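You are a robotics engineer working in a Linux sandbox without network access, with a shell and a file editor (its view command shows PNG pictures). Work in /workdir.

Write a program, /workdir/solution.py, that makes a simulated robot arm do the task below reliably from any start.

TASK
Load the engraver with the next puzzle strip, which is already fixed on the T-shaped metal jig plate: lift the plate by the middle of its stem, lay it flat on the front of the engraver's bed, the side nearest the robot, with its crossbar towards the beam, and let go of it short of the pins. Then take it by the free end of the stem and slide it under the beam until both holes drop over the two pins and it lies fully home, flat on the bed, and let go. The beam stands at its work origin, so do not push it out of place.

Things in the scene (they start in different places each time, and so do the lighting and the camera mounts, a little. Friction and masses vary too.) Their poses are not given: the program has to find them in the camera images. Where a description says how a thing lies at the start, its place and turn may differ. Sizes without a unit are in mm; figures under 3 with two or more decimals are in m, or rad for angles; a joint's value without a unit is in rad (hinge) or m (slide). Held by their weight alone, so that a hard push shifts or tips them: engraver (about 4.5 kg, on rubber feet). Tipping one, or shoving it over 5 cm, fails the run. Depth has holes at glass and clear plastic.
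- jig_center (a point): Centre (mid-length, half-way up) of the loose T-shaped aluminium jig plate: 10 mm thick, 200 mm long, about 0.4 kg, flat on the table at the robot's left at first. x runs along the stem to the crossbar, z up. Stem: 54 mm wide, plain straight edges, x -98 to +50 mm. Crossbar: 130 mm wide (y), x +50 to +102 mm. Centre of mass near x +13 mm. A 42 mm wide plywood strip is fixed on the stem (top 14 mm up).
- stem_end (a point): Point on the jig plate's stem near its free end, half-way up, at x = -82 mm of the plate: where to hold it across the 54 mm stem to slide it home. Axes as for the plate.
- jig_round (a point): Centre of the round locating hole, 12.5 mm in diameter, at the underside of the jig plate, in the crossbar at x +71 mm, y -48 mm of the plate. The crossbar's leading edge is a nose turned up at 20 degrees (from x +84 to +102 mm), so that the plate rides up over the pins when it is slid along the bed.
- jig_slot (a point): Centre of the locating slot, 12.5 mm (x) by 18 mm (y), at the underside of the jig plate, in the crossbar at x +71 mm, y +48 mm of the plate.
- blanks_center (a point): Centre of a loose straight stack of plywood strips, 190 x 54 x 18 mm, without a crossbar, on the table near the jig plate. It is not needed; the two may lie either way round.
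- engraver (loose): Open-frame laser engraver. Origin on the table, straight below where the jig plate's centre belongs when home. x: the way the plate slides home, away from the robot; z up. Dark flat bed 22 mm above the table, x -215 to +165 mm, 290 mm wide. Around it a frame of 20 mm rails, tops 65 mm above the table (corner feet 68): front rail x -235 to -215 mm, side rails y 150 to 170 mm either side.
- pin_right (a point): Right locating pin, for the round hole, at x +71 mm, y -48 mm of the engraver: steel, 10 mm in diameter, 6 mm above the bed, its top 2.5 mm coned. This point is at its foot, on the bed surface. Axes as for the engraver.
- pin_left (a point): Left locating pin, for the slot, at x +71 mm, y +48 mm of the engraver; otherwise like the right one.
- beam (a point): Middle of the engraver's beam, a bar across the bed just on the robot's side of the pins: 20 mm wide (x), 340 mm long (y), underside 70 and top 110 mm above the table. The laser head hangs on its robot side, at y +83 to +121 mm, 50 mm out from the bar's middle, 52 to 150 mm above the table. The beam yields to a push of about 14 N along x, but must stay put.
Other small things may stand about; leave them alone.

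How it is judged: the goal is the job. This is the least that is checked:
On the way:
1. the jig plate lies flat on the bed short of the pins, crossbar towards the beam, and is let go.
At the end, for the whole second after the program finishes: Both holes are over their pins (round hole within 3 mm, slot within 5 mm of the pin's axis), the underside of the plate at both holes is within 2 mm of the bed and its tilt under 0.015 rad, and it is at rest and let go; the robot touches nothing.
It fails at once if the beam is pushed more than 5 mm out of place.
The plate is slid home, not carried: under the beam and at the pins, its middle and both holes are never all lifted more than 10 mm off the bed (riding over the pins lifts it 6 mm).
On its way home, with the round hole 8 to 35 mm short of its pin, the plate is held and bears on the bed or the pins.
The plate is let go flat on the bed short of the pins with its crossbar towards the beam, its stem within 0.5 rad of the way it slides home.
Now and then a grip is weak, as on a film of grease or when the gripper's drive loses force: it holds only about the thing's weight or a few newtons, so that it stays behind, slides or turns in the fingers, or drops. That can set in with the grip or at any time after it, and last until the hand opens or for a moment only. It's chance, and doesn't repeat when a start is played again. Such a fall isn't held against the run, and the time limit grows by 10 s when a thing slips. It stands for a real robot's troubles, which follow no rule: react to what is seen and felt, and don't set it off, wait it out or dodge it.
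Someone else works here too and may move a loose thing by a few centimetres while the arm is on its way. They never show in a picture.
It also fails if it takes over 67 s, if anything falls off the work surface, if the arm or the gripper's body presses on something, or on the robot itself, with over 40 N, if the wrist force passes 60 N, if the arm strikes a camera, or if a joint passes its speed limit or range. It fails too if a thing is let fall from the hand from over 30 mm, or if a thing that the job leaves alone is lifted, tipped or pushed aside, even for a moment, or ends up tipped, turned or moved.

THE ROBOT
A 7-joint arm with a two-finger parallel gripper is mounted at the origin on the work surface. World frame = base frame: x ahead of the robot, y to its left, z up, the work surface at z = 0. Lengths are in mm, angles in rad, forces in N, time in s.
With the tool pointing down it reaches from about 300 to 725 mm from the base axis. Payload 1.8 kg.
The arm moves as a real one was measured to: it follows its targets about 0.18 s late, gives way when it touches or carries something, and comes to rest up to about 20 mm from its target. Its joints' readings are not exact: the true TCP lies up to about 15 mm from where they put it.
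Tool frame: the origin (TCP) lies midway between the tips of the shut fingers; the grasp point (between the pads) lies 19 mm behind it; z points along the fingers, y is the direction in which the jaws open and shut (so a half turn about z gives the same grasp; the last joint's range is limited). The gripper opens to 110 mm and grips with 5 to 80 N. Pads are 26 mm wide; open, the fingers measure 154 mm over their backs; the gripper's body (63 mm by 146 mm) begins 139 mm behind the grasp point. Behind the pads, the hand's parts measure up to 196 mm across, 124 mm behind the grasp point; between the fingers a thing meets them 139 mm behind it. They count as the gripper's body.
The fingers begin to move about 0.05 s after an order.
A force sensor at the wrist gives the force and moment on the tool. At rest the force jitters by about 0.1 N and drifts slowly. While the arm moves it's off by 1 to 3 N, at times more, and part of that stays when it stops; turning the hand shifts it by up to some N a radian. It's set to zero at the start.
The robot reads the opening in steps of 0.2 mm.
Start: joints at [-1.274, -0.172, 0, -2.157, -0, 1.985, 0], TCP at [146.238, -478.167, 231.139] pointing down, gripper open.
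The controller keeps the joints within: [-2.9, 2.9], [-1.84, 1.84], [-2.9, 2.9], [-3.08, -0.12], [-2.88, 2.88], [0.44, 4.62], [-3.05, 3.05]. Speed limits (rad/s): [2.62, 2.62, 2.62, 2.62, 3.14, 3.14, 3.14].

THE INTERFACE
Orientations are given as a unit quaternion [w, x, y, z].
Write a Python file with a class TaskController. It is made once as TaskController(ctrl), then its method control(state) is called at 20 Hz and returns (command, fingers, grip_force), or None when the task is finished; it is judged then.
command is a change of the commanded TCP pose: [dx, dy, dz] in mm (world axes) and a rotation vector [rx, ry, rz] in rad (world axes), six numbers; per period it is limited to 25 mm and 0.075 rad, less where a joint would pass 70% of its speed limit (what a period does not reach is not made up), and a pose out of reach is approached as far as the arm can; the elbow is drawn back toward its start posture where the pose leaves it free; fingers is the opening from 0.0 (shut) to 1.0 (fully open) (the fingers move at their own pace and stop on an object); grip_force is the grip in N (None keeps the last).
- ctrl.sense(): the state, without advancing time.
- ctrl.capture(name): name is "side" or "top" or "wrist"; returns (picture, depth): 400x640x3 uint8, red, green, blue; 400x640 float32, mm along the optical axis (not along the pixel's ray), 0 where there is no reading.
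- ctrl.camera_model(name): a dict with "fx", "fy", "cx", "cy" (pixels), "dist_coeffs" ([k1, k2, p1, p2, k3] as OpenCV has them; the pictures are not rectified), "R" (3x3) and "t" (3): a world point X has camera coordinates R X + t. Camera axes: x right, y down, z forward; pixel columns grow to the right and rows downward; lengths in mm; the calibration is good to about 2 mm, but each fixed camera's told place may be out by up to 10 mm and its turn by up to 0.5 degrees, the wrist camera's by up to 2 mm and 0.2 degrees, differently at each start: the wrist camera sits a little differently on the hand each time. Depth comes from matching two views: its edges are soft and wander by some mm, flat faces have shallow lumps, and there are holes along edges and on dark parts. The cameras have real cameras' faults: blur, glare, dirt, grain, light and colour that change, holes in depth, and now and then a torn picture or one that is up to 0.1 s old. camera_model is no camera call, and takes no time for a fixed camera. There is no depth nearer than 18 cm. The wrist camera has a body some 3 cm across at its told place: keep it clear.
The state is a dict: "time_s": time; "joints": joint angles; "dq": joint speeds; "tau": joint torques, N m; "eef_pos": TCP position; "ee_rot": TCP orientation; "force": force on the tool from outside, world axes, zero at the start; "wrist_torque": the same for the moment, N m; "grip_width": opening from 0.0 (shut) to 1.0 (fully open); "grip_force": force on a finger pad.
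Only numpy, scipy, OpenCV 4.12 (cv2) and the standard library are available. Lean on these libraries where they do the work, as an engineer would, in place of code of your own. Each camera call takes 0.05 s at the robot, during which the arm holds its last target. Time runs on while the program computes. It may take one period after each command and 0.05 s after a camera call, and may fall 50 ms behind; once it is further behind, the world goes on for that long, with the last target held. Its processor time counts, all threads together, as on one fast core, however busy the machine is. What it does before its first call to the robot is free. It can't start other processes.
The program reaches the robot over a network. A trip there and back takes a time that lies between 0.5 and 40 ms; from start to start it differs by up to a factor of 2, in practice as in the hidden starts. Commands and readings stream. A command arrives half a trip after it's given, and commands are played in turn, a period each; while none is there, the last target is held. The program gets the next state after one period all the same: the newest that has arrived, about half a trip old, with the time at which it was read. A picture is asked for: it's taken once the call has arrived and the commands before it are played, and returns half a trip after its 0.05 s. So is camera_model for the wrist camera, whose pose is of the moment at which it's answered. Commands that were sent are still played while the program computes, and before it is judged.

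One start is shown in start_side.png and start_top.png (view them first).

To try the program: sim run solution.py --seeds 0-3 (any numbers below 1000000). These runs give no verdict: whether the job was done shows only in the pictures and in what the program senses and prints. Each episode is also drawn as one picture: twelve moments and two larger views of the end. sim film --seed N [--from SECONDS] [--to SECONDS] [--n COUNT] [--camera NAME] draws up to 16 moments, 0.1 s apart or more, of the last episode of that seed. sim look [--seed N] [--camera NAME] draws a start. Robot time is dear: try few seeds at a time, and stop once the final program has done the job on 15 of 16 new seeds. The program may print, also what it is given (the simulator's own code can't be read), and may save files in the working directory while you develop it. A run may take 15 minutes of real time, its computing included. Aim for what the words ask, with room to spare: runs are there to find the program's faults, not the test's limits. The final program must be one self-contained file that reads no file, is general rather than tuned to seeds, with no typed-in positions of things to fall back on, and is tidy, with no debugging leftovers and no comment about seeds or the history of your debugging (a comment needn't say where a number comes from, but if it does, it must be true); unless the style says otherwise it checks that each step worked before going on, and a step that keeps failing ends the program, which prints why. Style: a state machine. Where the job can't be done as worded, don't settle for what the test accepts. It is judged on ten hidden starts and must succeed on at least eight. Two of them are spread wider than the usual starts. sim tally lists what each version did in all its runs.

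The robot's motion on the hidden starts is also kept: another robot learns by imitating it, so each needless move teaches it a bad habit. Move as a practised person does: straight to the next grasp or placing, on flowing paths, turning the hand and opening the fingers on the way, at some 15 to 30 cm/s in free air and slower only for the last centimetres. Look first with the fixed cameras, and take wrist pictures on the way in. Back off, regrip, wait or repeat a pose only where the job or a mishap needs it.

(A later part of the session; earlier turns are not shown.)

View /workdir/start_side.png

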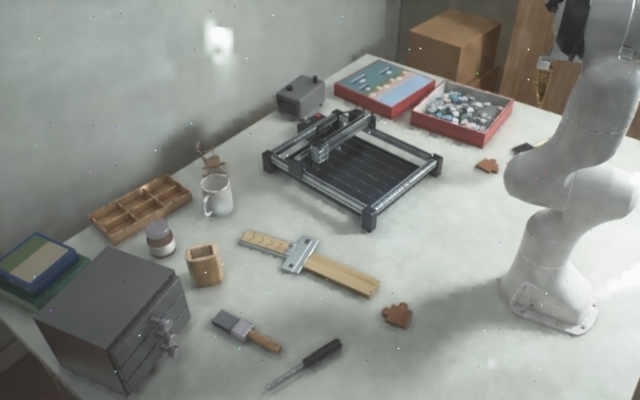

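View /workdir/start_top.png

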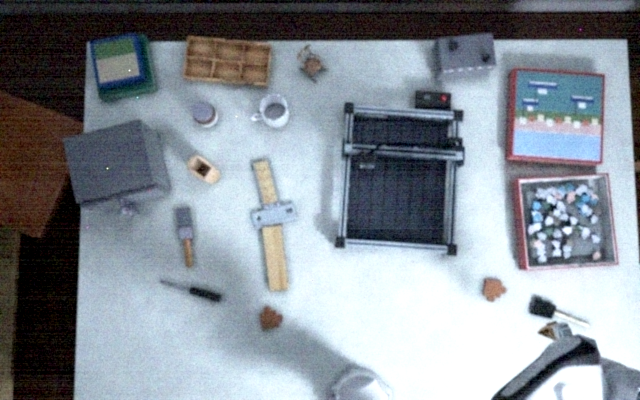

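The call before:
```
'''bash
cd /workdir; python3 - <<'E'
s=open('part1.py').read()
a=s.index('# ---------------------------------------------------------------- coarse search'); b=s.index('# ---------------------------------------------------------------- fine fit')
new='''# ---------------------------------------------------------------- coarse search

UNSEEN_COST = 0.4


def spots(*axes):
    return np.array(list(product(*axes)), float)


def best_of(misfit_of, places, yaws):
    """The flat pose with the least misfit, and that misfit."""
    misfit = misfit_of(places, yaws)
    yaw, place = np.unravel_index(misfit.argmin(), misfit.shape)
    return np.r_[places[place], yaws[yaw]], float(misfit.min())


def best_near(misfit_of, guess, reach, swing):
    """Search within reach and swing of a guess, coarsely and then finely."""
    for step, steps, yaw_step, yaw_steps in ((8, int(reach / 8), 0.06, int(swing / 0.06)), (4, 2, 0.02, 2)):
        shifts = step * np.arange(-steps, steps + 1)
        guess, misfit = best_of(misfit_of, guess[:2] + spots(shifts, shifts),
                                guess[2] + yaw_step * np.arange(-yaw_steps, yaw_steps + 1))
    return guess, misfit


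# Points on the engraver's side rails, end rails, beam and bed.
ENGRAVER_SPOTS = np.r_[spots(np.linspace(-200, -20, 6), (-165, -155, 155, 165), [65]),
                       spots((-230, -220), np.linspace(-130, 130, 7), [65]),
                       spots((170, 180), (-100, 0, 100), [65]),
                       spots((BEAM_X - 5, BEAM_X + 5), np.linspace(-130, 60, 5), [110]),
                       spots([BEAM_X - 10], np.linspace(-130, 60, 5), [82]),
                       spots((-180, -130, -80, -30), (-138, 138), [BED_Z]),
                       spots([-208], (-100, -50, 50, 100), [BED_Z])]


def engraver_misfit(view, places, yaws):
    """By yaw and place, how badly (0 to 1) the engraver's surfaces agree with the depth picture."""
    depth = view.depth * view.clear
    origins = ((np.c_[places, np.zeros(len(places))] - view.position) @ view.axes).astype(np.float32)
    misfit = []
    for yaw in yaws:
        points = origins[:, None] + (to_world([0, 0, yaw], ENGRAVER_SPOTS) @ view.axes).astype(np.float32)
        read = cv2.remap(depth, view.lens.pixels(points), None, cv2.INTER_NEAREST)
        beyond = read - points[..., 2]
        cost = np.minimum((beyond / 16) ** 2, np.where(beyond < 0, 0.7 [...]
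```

```text
seed 0: ran (20.2 s, 0.25 s of it while the program computed)
  peaks (forces smoothed over 0.04 s; joint_speed as a share of its limit): {'wrist_N': 15.84, 'joint_speed': 0.38}
  printed:
    data/r_106.42.pkl
    0.06 reach; 4.77 grasp; 6.37 carry; 9.6 s: the bed is not seen from the wrist; trying again.
    10.92 lay; 11.37 regrip; 13.63 slide; 17.82 release; The plate is home: holes +2.3 mm along, +1.7 mm across, -0.1 mm up.
    18.08 leave; 18.88 end; 
seed 0 drawn, picture: /workdir/pics/film_10_0.png
1 run
   near r16 [532. -76.  -0.] 0.21
   near r24 [468.  264.   -3.1] 0.12
   near r24 [512.   268.     0.02] 0.26
   near r24 [464.   264.    -0.04] 0.26
   near r24 [460.   256.    -2.62] 0.25
   near r24 [ 776.   -200.     -2.74] 0.45
   near r24 [ 748.   -200.      2.34] 0.44
   near r24 [ 764.   -208.     -0.42] 0.47
   near r24 [ 756.   -212.      1.78] 0.42
  ^ t=0.06 hand [ 145.86 -476.95  230.11   -1.27] skew [0. 0. 0.] hold [-6.  0.  0.] cpu 0.381
0.06 reach
   near r64 [480.   256.    -3.04] 0.08
   fit plate [482.53 258.26] -3.0488 n=24 from [2.73 2.02 0.01]
  ^ t=4.20 hand [485.46 265.53 110.76   3.12] skew [  4.42 -15.66 -24.91] hold [-6.  0.  0.] cpu 0.021
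   near r64 [482.53 258.26  -3.05] 0.06
   fit plate [483.79 259.88] -3.0439 n=33 from [ 1.41  1.49 -0.  ]
  ^ t=4.77 hand [495.19 263.47  31.48   3.22] skew [  4.57 -11.88 -25.61] hold [-6.  0.  0.] cpu 0.016
4.77 grasp
6.37 carry
   near r56 [528.   -80.     0.04] 0.29
   fit bed [528.18 -86.59] 0.0246 n=12 from [-0.02  6.59  0.02]
  ^ t=9.63 hand [437.54 -60.18 180.07   0.16] skew [  4.73 -17.41 -11.63] hold [-3.93  0.    0.  ] cpu 0.018
   near r56 [532.   -88.    -0.02] 0.25
   fit bed [530.44 -87.34] 0.0034 n=18 from [ 1.56 -0.67 -0.02]
  ^ t=9.90 hand [435.05 -75.92 180.16  -0.  ] skew [  4.66 -18.36 -10.57] hold [-3.93  0.    0.  ] cpu 0.020
   near r56 [530.44 -87.34   0.  ] 0.23
   fit bed [537.79 -85.23] 0.0304 n=18 from [-7.41 -1.88 -0.03]
  ^ t=10.57 hand [433.79 -79.77 154.73  -0.03] skew [  4.14 -17.98 -10.95] hold [-3.93  0.    0.  ] cpu 0.014
10.92 lay
11.37 regrip
   fit bed [535.8  -80.75] 0.0369 n=23 from [ 1.82 -4.55 -0.01]
   near r64 [444.25 -89.49  -0.02] 0.20
   fit plate [441.09 -86.81] 0.0059 n=21 from [ 3.14 -2.7  -0.02]
  ^ t=12.38 hand [354.66 -88.88  33.63   0.02] skew [  3.72 -12.05 -11.13] hold [-82.   0.   0.] cpu 0.027
13.63 slide
   fit bed [534.05 -82.51] 0.0131 n=20 from [1.78 1.73 0.02]
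   near r64 [447.88 -92.18  -0.06] 0.25
   fit plate [445.66 -89.03] 0.0269 n=16 from [-1.75  0.9  -0.01]
  ^ t=14.10 hand [363.   -90.01  26.89   0.01] skew [  3.66 -11.32 -11.16] hold [-84.66   1.83 -11.22] cpu 0.020
   fit bed [533.52 -82.22] 0.0251 n=23 from [ 0.52 -0.3  -0.01]
   near r64 [474.87 -89.54  -0.13] 0.26
   fit plate [479.47 -89.61] 0.0049 n=12 from [-0.6   0.07  0.  ]
  ^ t=14.62 hand [404.45 -86.59  27.12  -0.  ] skew [  3.92 -11.86 -10.8 ] hold [-85.27   1.6   -7.73] cpu 0.022
17.82 release
   fit bed [533.55 -83.47] 0.0017 n=14 from [-0.03  1.25  0.02]
   near r64 [528.28 -81.86  -0.05] 0.26
   fit plate [535.89 -83.04] 0.0191 n=18 from [0.42 1.17 0.01]
  ^ t=18.08 hand [460.56 -81.81  27.4    0.02] skew [  4.18 -13.7  -10.98] hold [-85.27   1.6   -7.73] cpu 0.024
18.08 leave
18.88 end
4.03 reach   z149.7 off [ -57.8  319.4 3002.6] err [  1.   4.   5.   1.   2.  23.] trim [14. 11. -7. -4. -3. 76.] F [-0.4  0.3  0.9] w86.1 g0
4.25 reach   z100.5 off [  -52.1   345.5 -3139.4] err [ 2. 10. -5. -2. 12. 50.] trim [13.  7. -6. -3. -6. 55.] F [ 0.5 -0.5 -0.6] w86.1 g0
4.40 reach   z74.6 off [  -48.7   350.6 -3112.4] err [ 4. 10. -3. -1. 14. 42.] trim [ 12.   4.  -5.  -2. -10.  42.] F [-0.4  0.2 -0.2] w86.1 g0
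4.55 reach   z52.0 off [  -44.2   348.9 -3102.6] err [ 7.  9. -5.  2. 15. 19.] trim [ 10.   1.  -3.  -3. -15.  34.] F [ 1.5  0.5 -1.1] w86.1 g0
4.77 grasp   z31.5 off [  -42.8   339.  -3065.8] err [  7.   2. -11.  -1.  12.   9.] trim [  7.  -1.   0.  -3. -20.  30.] F [-0.5 -2.1 -0.4] w86.1 g0
4.92 grasp   z27.8 off [  -43.6   336.3 -3050. ] err [  6.   1. -10.  -1.  11.   7.] trim [  5.  -1.   4.  -3. -23.  28.] F [ 0.7 -0.7 -0.2] w86.1 g0
5.07 grasp   z28.2 off [  -44.1   336.5 -3044.3] err [ 5.  2. -4. -2.  7.  6.] trim [  3.  -1.   6.  -2. -26.  26.] F [ 0.6 -0.9 -0.1] w86.1 g0
5.22 grasp   z25.6 off [  -45.    337.2 -3041. ] err [ 4.  2.  4. -1. -0.  5.] trim [  2.  -2.   5.  -2. -26.  24.] F [ 1.1 -0.9  0.6] w86.1 g0
5.37 grasp   z18.4 off [  -48.3   335.5 -3038.6] err [ 0. -0.  7. -0. -5.  6.] trim [  2.  -2.   3.  -2. -25.  22.] F [ 0.3 -0.7  0.2] w86.1 g0
5.52 grasp   z11.3 off [  -51.1   333.5 -3038.4] err [-3. -2.  3. -2. -4.  6.] trim [  2.  -2.   2.  -1. -24.  21.] F [-0.2 -1.2  0.2] w86.1 g0
5.67 grasp   z8.1 off [  -51.4   332.5 -3038.8] err [-3. -3.  1. -4. -4.  5.] trim [  3.  -1.   1.  -0. -23.  19.] F [ 0.7 -0.7  0.2] w86.1 g0
5.82 grasp   z7.5 off [  -51.    332.  -3038.6] err [-3. -4.  1. -5. -5.  5.] trim [  4.   1.   1.   1. -21.  18.] F [ 0.6 -0.6  0.1] w86.1 g0
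5.97 grasp   z7.4 off [  -50.7   331.7 -3038. ] err [-2. -4.  1. -7. -6.  6.] trim [  5.   2.   1.   3. -20.  16.] F [ 0.6 -0.8  0.3] w86.1 g0
6.12 grasp   z7.3 off [  -50.4   331.4 -3037.5] err [-2. -4.  1. -9. -7.  6.] trim [  6.   3.   1.   6. -17.  14.] F [ 0.4 -0.5 -0.1] w86.1 g0
6.27 grasp   z7.2 off [  -50.1   331.7 -3037.4] err [-2. -4.  1. -9. -9.  6.] trim [  6.   4.   1.   8. -15.  12.] F [-1.9 -2.8  2.6] w50.5 g60
6.42 carry   z7.2 off [  -47.8   332.  -3038.6] err [-2. -4.  1. -9. -9.  5.] trim [  7.   6.   0.  11. -12.  10.] F [-0.1 -0.8  0.7] w50.5 g60
6.57 carry   z7.2 off [  -47.6   332.3 -3042.1] err [-1. -4. -0. -8. -8.  2.] trim [  7.   7.   0.  14. -10.   9.] F [-0.4 -1.5  0.6] w50.5 g60
6.72 carry   z7.6 off [  -47.1   333.2 -3045.1] err [-1. -3. -6. -4. -7. -1.] trim [ 8.  8.  1. 15. -7. 10.] F [ 0.1 -1.2 -2.6] w50.5 g60
6.87 carry   z10.9 off [  -45.5   336.3 -3046.5] err [  1.   0. -21.   2.  -4.  -3.] trim [ 8.  8.  6. 15. -6. 10.] F [-0.1 -0.8 -4.1] w50.5 g60
7.02 carry   z28.9 off [  -42.5   338.9 -3047.3] err [  4.   3. -33.   1.   5.  -1.] trim [ 7.  7. 15. 15. -6. 11.] F [ 0.2 -0.7 -5.3] w50.5 g60
7.17 carry   z71.1 off [  -38.    339.3 -3058.9] err [  9.   6. -28.  -2.   6.  13.] trim [ 5.  6. 24. 15. -8.  9.] F [ 1.1  1.3 -2.6] w50.5 g60
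7.32 carry   z126.8 off [  -36.9   334.6 -3091.9] err [11.  9. -7.  2.  2. 53.] trim [ 2.  3. 29. 15. -9. -3.] F [ 1.6  0.9 -2.1] w50.5 g60
7.47 carry   z174.5 off [ -40.4  321.3 3083. ] err [10.  9. 15.  4. -7. 75.] trim [ -1.   1.  26.  14.  -8. -24.] F [-0.7  0.5 -1.4] w50.5 g60
7.62 carry   z200.2 off [ -45.   303.4 2906.4] err [  8.   8.  27.   3. -11.  72.] trim [ -4.  -2.  19.  13.  -5. -46.] F [-0.  -0.5 -1.2] w50.5 g60
7.77 carry   z200.8 off [ -50.1  281.2 2696.3] err [ 6.  5. 23. -1. -4. 55.] trim [ -6.  -4.  11.  12.  -3. -65.] F [-0.3 -0.1 -1.8] w50.5 g60
7.92 carry   z188.5 off [ -59.1  255.4 2476.9] err [ -1.  -1.   9. -10.  19.  36.] trim [ -6.  -4.   7.  15.  -6. -77.] F [-0.5  0.9 -2.2] w50.5 g60
8.07 carry   z177.7 off [ -64.2  232.4 2256.8] err [ -3.  -3.  -2. -10.  28.  17.] trim [ -6.  -3.   7.  18. -14. -84.] F [-0.6 -0.  -4. ] w50.5 g60
8.22 carry   z173.6 off [ -67.1  211.9 2043. ] err [-3. -3. -6. -6. 25.  5.] trim [ -5.  -2.   8.  20. -22. -87.] F [-0.8 -0.5 -3.4] w50.5 g60
8.37 carry   z174.9 off [ -69.5  192.3 1834.7] err [-3. -2. -5. -2. 18. -1.] trim [ -4.  -1.  10.  21. -28. -87.] F [-0.9 -2.4 -3.6] w50.5 g60
8.52 carry   z178.3 off [ -71.8  172.4 1630.1] err [-3. -1. -2.  2.  9. -3.] trim [ -3.  -1.  11.  21. -32. -86.] F [-1.1 -0.  -3.1] w50.5 g60
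8.67 carry   z180.7 off [ -74.2  151.9 1427.3] err [-3. -1.  1.  5.  3. -3.] trim [ -2.  -1.  11.  20. -33. -86.] F [-0.3 -1.9 -4. ] w50.5 g60
8.82 carry   z181.5 off [ -76.8  131.  1225.4] err [-3. -0.  1.  5. -0. -2.] trim [ -1.  -1.  11.  18. -33. -85.] F [-0.5 -0.6 -4.3] w50.5 g60
8.97 carry   z181.1 off [ -79.2  109.8 1023.8] err [-2. -0.  1.  6. -1. -2.] trim [ -1.  -1.  10.  16. -33. -84.] F [-1.3 -2.1 -2. ] w50.5 g60
9.12 carry   z180.4 off [-81.6  88.4 822. ] err [-2.  0.  0.  5. -1. -1.] trim [ -0.  -1.  10.  15. -33. -84.] F [-1.3 -1.3 -2.6] w50.5 g60
9.27 carry   z180.0 off [-84.   66.9 620. ] err [-2.  0. -0.  5. -0. -0.] trim [  0.  -1.  10.  13. -33. -84.] F [ 0.3 -0.8 -3.4] w50.5 g60
9.42 carry   z179.9 off [-86.6  45.2 418.4] err [-1. -0. -0.  5. -0. -2.] trim [  1.  -1.  10.  12. -33. -83.] F [-0.6 -0.6 -2.3] w50.5 g60
9.63 carry   z180.1 off [-90.6  16.4 158.8] err [ -2.  -5.   0.   4.  -1. -38.] trim [  1.   1.  10.  10. -32. -72.] F [ 0.4 -2.  -2.8] w50.5 g60
9.78 carry   z180.2 off [-92.8   1.7  16.4] err [ -2.  -5.   0.   4.  -1. -48.] trim [  2.   3.  10.   8. -32. -57.] F [-0.7 -0.6 -3.2] w50.5 g60
10.00 carry   z180.2 off [-91.6  10.4 -24.7] err [ -2.  -3.   0.   4.  -1. -43.] trim [  3.   4.  10.   7. -32. -43.] F [-0.7 -0.5 -3.3] w50.5 g60
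10.15 carry   z180.2 off [-91.6  10.4 -28.3] err [ -1.   0.   2.   5.  -4. -32.] trim [  3.   4.  10.   6. -31. -32.] F [-0.6 -0.3 -3.2] w50.5 g60
10.30 carry   z178.7 off [-92.2  10.3 -28.7] err [ -1.   6.   7.   8. -10. -30.] trim [  3.   3.   8.   4. -29. -23.] F [-0.4 -0.2 -2.4] w50.5 g60
10.45 carry   z162.6 off [-92.9   8.2 -33.9] err [ -1.   7.  15.  10. -20. -34.] trim [  4.   0.   3.   0. -22. -10.] F [-1.   0.4 -2.2] w50.5 g60
10.67 carry   z137.4 off [-100.5    8.1  -61.1] err [ -1.   7.  17.  11. -18. -34.] trim [  4.  -2.  -2.  -3. -16.   0.] F [-0.1 -0.8 -0.5] w50.5 g60
10.82 carry   z102.8 off [-99.1   6.6 -51.5] err [ -1.   6.  11.   9. -18. -29.] trim [  4.  -4.  -6.  -6. -11.   9.] F [-1.2 -1.6 -3.1] w50.5 g60
10.97 lay     z65.8 off [-98.6   4.7 -31.9] err [ -4.   4.  -1.   6.  -7. -21.] trim [ 5. -5. -7. -8. -7. 17.] F [-0.6  0.1 -4.5] w50.5 g60
11.12 lay     z37.9 off [-97.6   3.3 -13.2] err [ -5.   3. -13.   5.   4. -10.] trim [  7.  -7.  -4. -10.  -7.  21.] F [-0.9 -1.1 -4.8] w50.5 g60
11.27 lay     z29.5 off [-95.2   2.   -4.8] err [ -3.   2. -13.   4.   4.  -4.] trim [  8.  -7.   0. -11.  -9.  22.] F [ 0.1 -0.4 -2.3] w50.5 g60
11.42 regrip  z31.7 off [-13.7   0.6  -0.1] err [ 0.  1. -5.  1. -1.  0.] trim [  8.  -8.   3. -11. -10.  23.] F [-0.7 -0.8 -0.4] w80.6 g0
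11.57 regrip  z32.8 off [-11.9  -0.1   1.5] err [ 3. -0. -0. -1. -4.  2.] trim [  8.  -8.   3. -11.  -8.  22.] F [-0.6 -0.  -0. ] w85.9 g0
11.72 regrip  z32.8 off [-12.1  -0.8   1.5] err [ 9. -1. -0. -1. -4.  2.] trim [  6.  -7.   3. -11.  -7.  22.] F [-0.6 -0.2  0.1] w86.1 g0
11.87 regrip  z31.0 off [-18.2  -2.1   0.3] err [19. -2. -2. -0.  2.  2.] trim [  1.  -7.   4. -11.  -7.  21.] F [-0.1 -0.5  0.3] w86.1 g0
12.02 regrip  z28.1 off [-40.3  -2.8  -2.3] err [20. -4. -5.  2. 15.  2.] trim [ -5.  -6.   5. -11. -10.  20.] F [ 0.2 -1.  -1. ] w86.1 g0
12.17 regrip  z28.3 off [-70.2  -2.4  -5.3] err [10. -4. -5.  3. 20.  0.] trim [ -9.  -5.   6. -12. -16.  20.] F [-0.9 -0.6 -1.1] w86.1 g0
12.38 regrip  z33.6 off [-99.3  -2.6 -13.9] err [-8. -1.  0.  2. 10. -1.] trim [ -8.  -3.   7. -13. -22.  20.] F [-2.   0.3 -0.2] w86.1 g0
12.53 regrip  z37.0 off [-104.8   -0.6  -13.5] err [-11.   0.   4.  -1.  -1.   1.] trim [ -5.  -3.   6. -13. -22.  20.] F [-1.2  0.7  0.5] w86.1 g0
12.68 regrip  z37.7 off [-102.9   -0.9  -13.4] err [ -8.  -0.   8.  -5. -11.  10.] trim [ -2.  -3.   4. -12. -20.  18.] F [-0.8 -0.4 -0.1] w86.1 g0
12.83 regrip  z37.0 off [-100.6   -1.4  -13.2] err [ -6.  -1.   9.  -9. -18.  15.] trim [ -0.  -3.   1.  -9. -15.  14.] F [-0.7 -0.1  0.5] w86.1 g0
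12.98 regrip  z34.1 off [-100.5   -1.4  -13.1] err [ -6.  -1.   6.  -9. -17.  17.] trim [  1.  -3.  -1.  -7. -10.   9.] F [-0.6 -0.5  0.4] w86.1 g0
13.13 regrip  z30.3 off [-101.5   -1.1  -13. ] err [ -7.  -0.   2.  -8. -12.  18.] trim [ 3. -3. -2. -4. -6.  4.] F [-0.9 -0.2  0.3] w86.1 g0
13.28 regrip  z27.8 off [-101.4   -1.2  -12.9] err [-7. -0.  0. -7. -7. 18.] trim [ 5. -3. -2. -2. -3. -2.] F [-0.9 -0.3 -0.2] w86.1 g0
13.43 regrip  z27.1 off [-99.  -2. -13.] err [-4. -1. -1. -7. -5. 18.] trim [ 7. -3. -2.  0. -1. -7.] F [-1.   0.1  0.3] w81.1 g0
13.58 regrip  z26.9 off [-96.4  -3.  -15. ] err [-2. -2. -1. -6. -5. 16.] trim [  8.  -2.  -2.   2.  -0. -12.] F [-1.3 -0.1  0.3] w51.5 g15
13.73 slide   z26.9 off [-93.9  -3.4 -17.1] err [ 0. -2. -1. -5. -5. 14.] trim [  8.  -2.  -2.   2.  -0. -17.] F [-1.2  0.1  0.8] w51.5 g15
13.88 slide   z26.9 off [-93.1  -3.6 -19.3] err [ 0. -2. -0. -4. -5. 11.] trim [  8.  -1.  -2.   2.  -0. -20.] F [-1.5 -0.   1. ] w51.5 g15
14.10 slide   z26.9 off [-86.5  -6.1  12.2] err [-4. -3.  0. -4. -5.  4.] trim [  9.  -0.  -2.   2.  -0. -23.] F [-1.8  0.3  1.6] w51.5 g15
14.25 slide   z27.0 off [-80.3  -7.   12. ] err [-7. -4.  1. -5. -6.  1.] trim [ 11.   1.  -2.   2.  -0. -23.] F [-1.8 -0.5 -0.5] w51.5 g15
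14.40 slide   z27.0 off [-67.4  -7.3   4.1] err [-6. -6.  1. -6. -8.  3.] trim [ 13.   3.  -2.   2.  -0. -24.] F [-1.1 -1.2 -0. ] w51.5 g15
14.62 slide   z27.1 off [-43.9  -4.6 -21.6] err [  3.  -4.   1.  -8. -14.  -4.] trim [ 13.   4.  -2.   2.  -0. -23.] F [-1.1 -0.5  1.8] w51.5 g15
14.77 slide   z27.2 off [-33.5  -3.  -18.9] err [  7.  -2.   1.  -9. -16.  -4.] trim [ 11.   5.  -2.   2.  -0. -22.] F [-1.9 -0.   4.2] w51.5 g15
14.92 slide   z27.2 off [-30.9  -2.4 -16.5] err [  7.  -1.   1.  -8. -15. -10.] trim [  9.   6.  -2.   2.  -0. -19.] F [-2.  -0.9  3.3] w51.5 g15
15.07 slide   z27.2 off [-30.9  -2.4 -16.5] err [  5.  -1.   1.  -8. -15. -14.] trim [  7.   6.  -2.   2.  -0. -16.] F [-2.1 -0.8  3. ] w51.5 g15
15.22 slide   z27.2 off [-30.9  -2.3 -16.3] err [  2.  -1.   1.  -8. -15. -16.] trim [  6.   6.  -2.   2.  -0. -11.] F [-2.1 -1.2  2.8] w51.5 g15
15.37 slide   z27.2 off [-30.1  -1.6 -14.6] err [ -1.  -0.   1.  -8. -15. -14.] trim [ 6.  7. -2.  2. -0. -6.] F [-2.1 -0.9  1. ] w51.0 g15
15.52 slide   z26.3 off [-27.3  -0.1 -10.5] err [ -4.   1.   0.  -7. -14. -10.] trim [ 7.  7. -2.  2. -0. -3.] F [-2.6 -0.8  0.7] w51.3 g15
15.67 slide   z25.7 off [-22.    0.9  -6.6] err [ -4.   1.  -1.  -7. -13.  -7.] trim [ 8.  6. -2.  2. -0. -1.] F [-1.6 -0.3  1.2] w51.5 g16
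15.82 slide   z25.8 off [-15.4   1.5  -3. ] err [ -3.   2.  -0.  -7. -12.  -3.] trim [ 9.  6. -2.  2. -0.  1.] F [-2.9 -0.3  2.3] w51.5 g16
15.97 slide   z25.9 off [-9.9  1.4 -1. ] err [ -3.   1.  -0.  -6. -10.  -1.] trim [10.  5. -2.  2. -0.  1.] F [-2.2  0.1  1. ] w51.5 g15
16.12 slide   z26.0 off [-2.7  1.1  1.1] err [ -1.   1.  -0.  -7. -12.   1.] trim [10.  5. -2.  2. -0.  1.] F [-1.9 -0.1  2.1] w51.5 g16
16.27 slide   z25.6 off [ 2.   0.6  2. ] err [ 0.  0. -1. -6. -8.  2.] trim [10.  5. -2.  2. -0.  0.] F [-4.1 -0.6  4.2] w51.5 g16
16.42 slide   z25.6 off [ 2.4  0.5  2. ] err [-2.  0. -1. -5. -1.  2.] trim [10.  5. -2.  2. -0. -0.] F [-4.2 -0.6  2.8] w51.5 g16
16.57 slide   z25.6 off [ 2.5  0.5  1.9] err [-3.  0. -1. -5.  1.  2.] trim [11.  5. -2.  2. -0. -1.] F [-4.6 -0.1  3.5] w51.5 g16
16.72 slide   z25.6 off [ 2.5  0.5  1.9] err [-3.  0. -1. -5.  2.  2.] trim [12.  4. -2.  2. -0. -1.] F [-4.9  0.   3.7] w51.5 g16
16.87 slide   z25.6 off [ 2.6  0.4  1.9] err [-3.  0. -1. -4.  4.  2.] trim [13.  4. -2.  2. -0. -2.] F [-5.2 -0.2  3.7] w51.5 g16
17.02 slide   z25.6 off [ 2.6  0.4  1.9] err [-3.  0. -1. -4.  5.  2.] trim [14.  4. -2.  2. -0. -2.] F [-5.5 -0.3  4. ] w51.5 g16
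17.17 slide   z25.6 off [ 2.6  0.4  1.9] err [-3.  0. -1. -4.  7.  2.] trim [15.  4. -2.  2. -0. -3.] F [-6.  -0.4  4.4] w51.5 g16
17.32 slide   z25.6 off [ 2.7  0.4  1.9] err [-3.  0. -1. -4.  9.  2.] trim [16.  4. -2.  2. -0. -4.] F [-6.2 -0.5  4.3] w51.5 g17
17.47 slide   z25.6 off [ 2.7  0.3  1.9] err [-3.  0. -1. -3. 11.  2.] trim [17.  4. -2.  2. -0. -4.] F [-6.6 -0.7  4.6] w51.5 g17
17.62 slide   z25.6 off [ 2.7  0.3  1.9] err [-3.  0. -1. -3. 12.  2.] trim [18.  4. -2.  2. -0. -5.] F [-7.1 -0.6  4.6] w51.5 g17
17.77 slide   z25.6 off [ 2.8  0.3  1.8] err [-3.  0. -1. -3. 14.  2.] trim [19.  4. -2.  2. -0. -5.] F [-7.7 -0.7  4.9] w51.5 g17
17.92 release z25.6 off [ 3.1  0.3  2. ] err [-3.  0. -1. -3. 15.  2.] trim [20.  4. -1.  3. -5. -6.] F [-2.1  0.3  2. ] w56.2 g1
18.13 leave   z27.3 off [ 14.1   3.1  31.2] err [10.  1.  0. -2. -5.  7.] trim [17.  4. -2.  4. -5. -8.] F [-0.7 -0.1  0.2] w85.6 g0
18.28 leave   z26.2 off [ 15.3   3.4  32.1] err [12.  1. -2. -2. -7.  7.] trim [ 14.   4.  -1.   4.  -3. -10.] F [-0.6 -0.3 -0.3] w85.9 g0
18.43 leave   z26.5 off [ 15.6   3.3  32.1] err [ 13.   1. -11.  -1.  -8.   7.] trim [ 10.   3.   1.   5.  -0. -12.] F [-0.9 -0.3 -0.3] w86.1 g0
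18.58 leave   z33.9 off [ 14.3   3.1  31.6] err [ 12.   1. -22.  -1.  -2.   6.] trim [  6.   3.   6.   5.   1. -14.] F [-1.   0.2 -1.2] w86.1 g0
18.73 leave   z58.2 off [ 12.6   2.2  29.8] err [ 10.   0. -19.  -2.   5.   5.] trim [  3.   3.  13.   6.   0. -16.] F [-0.4 -0.1  0. ] w86.1 g0
18.88 end     z89.2 off [ 11.3   0.8  27.1] err [ 9. -1.  2. -5. -0.  2.] trim [  1.   3.  15.   6.  -1. -17.] F [-0.1  0.7  1.4] w86.1 g0
```

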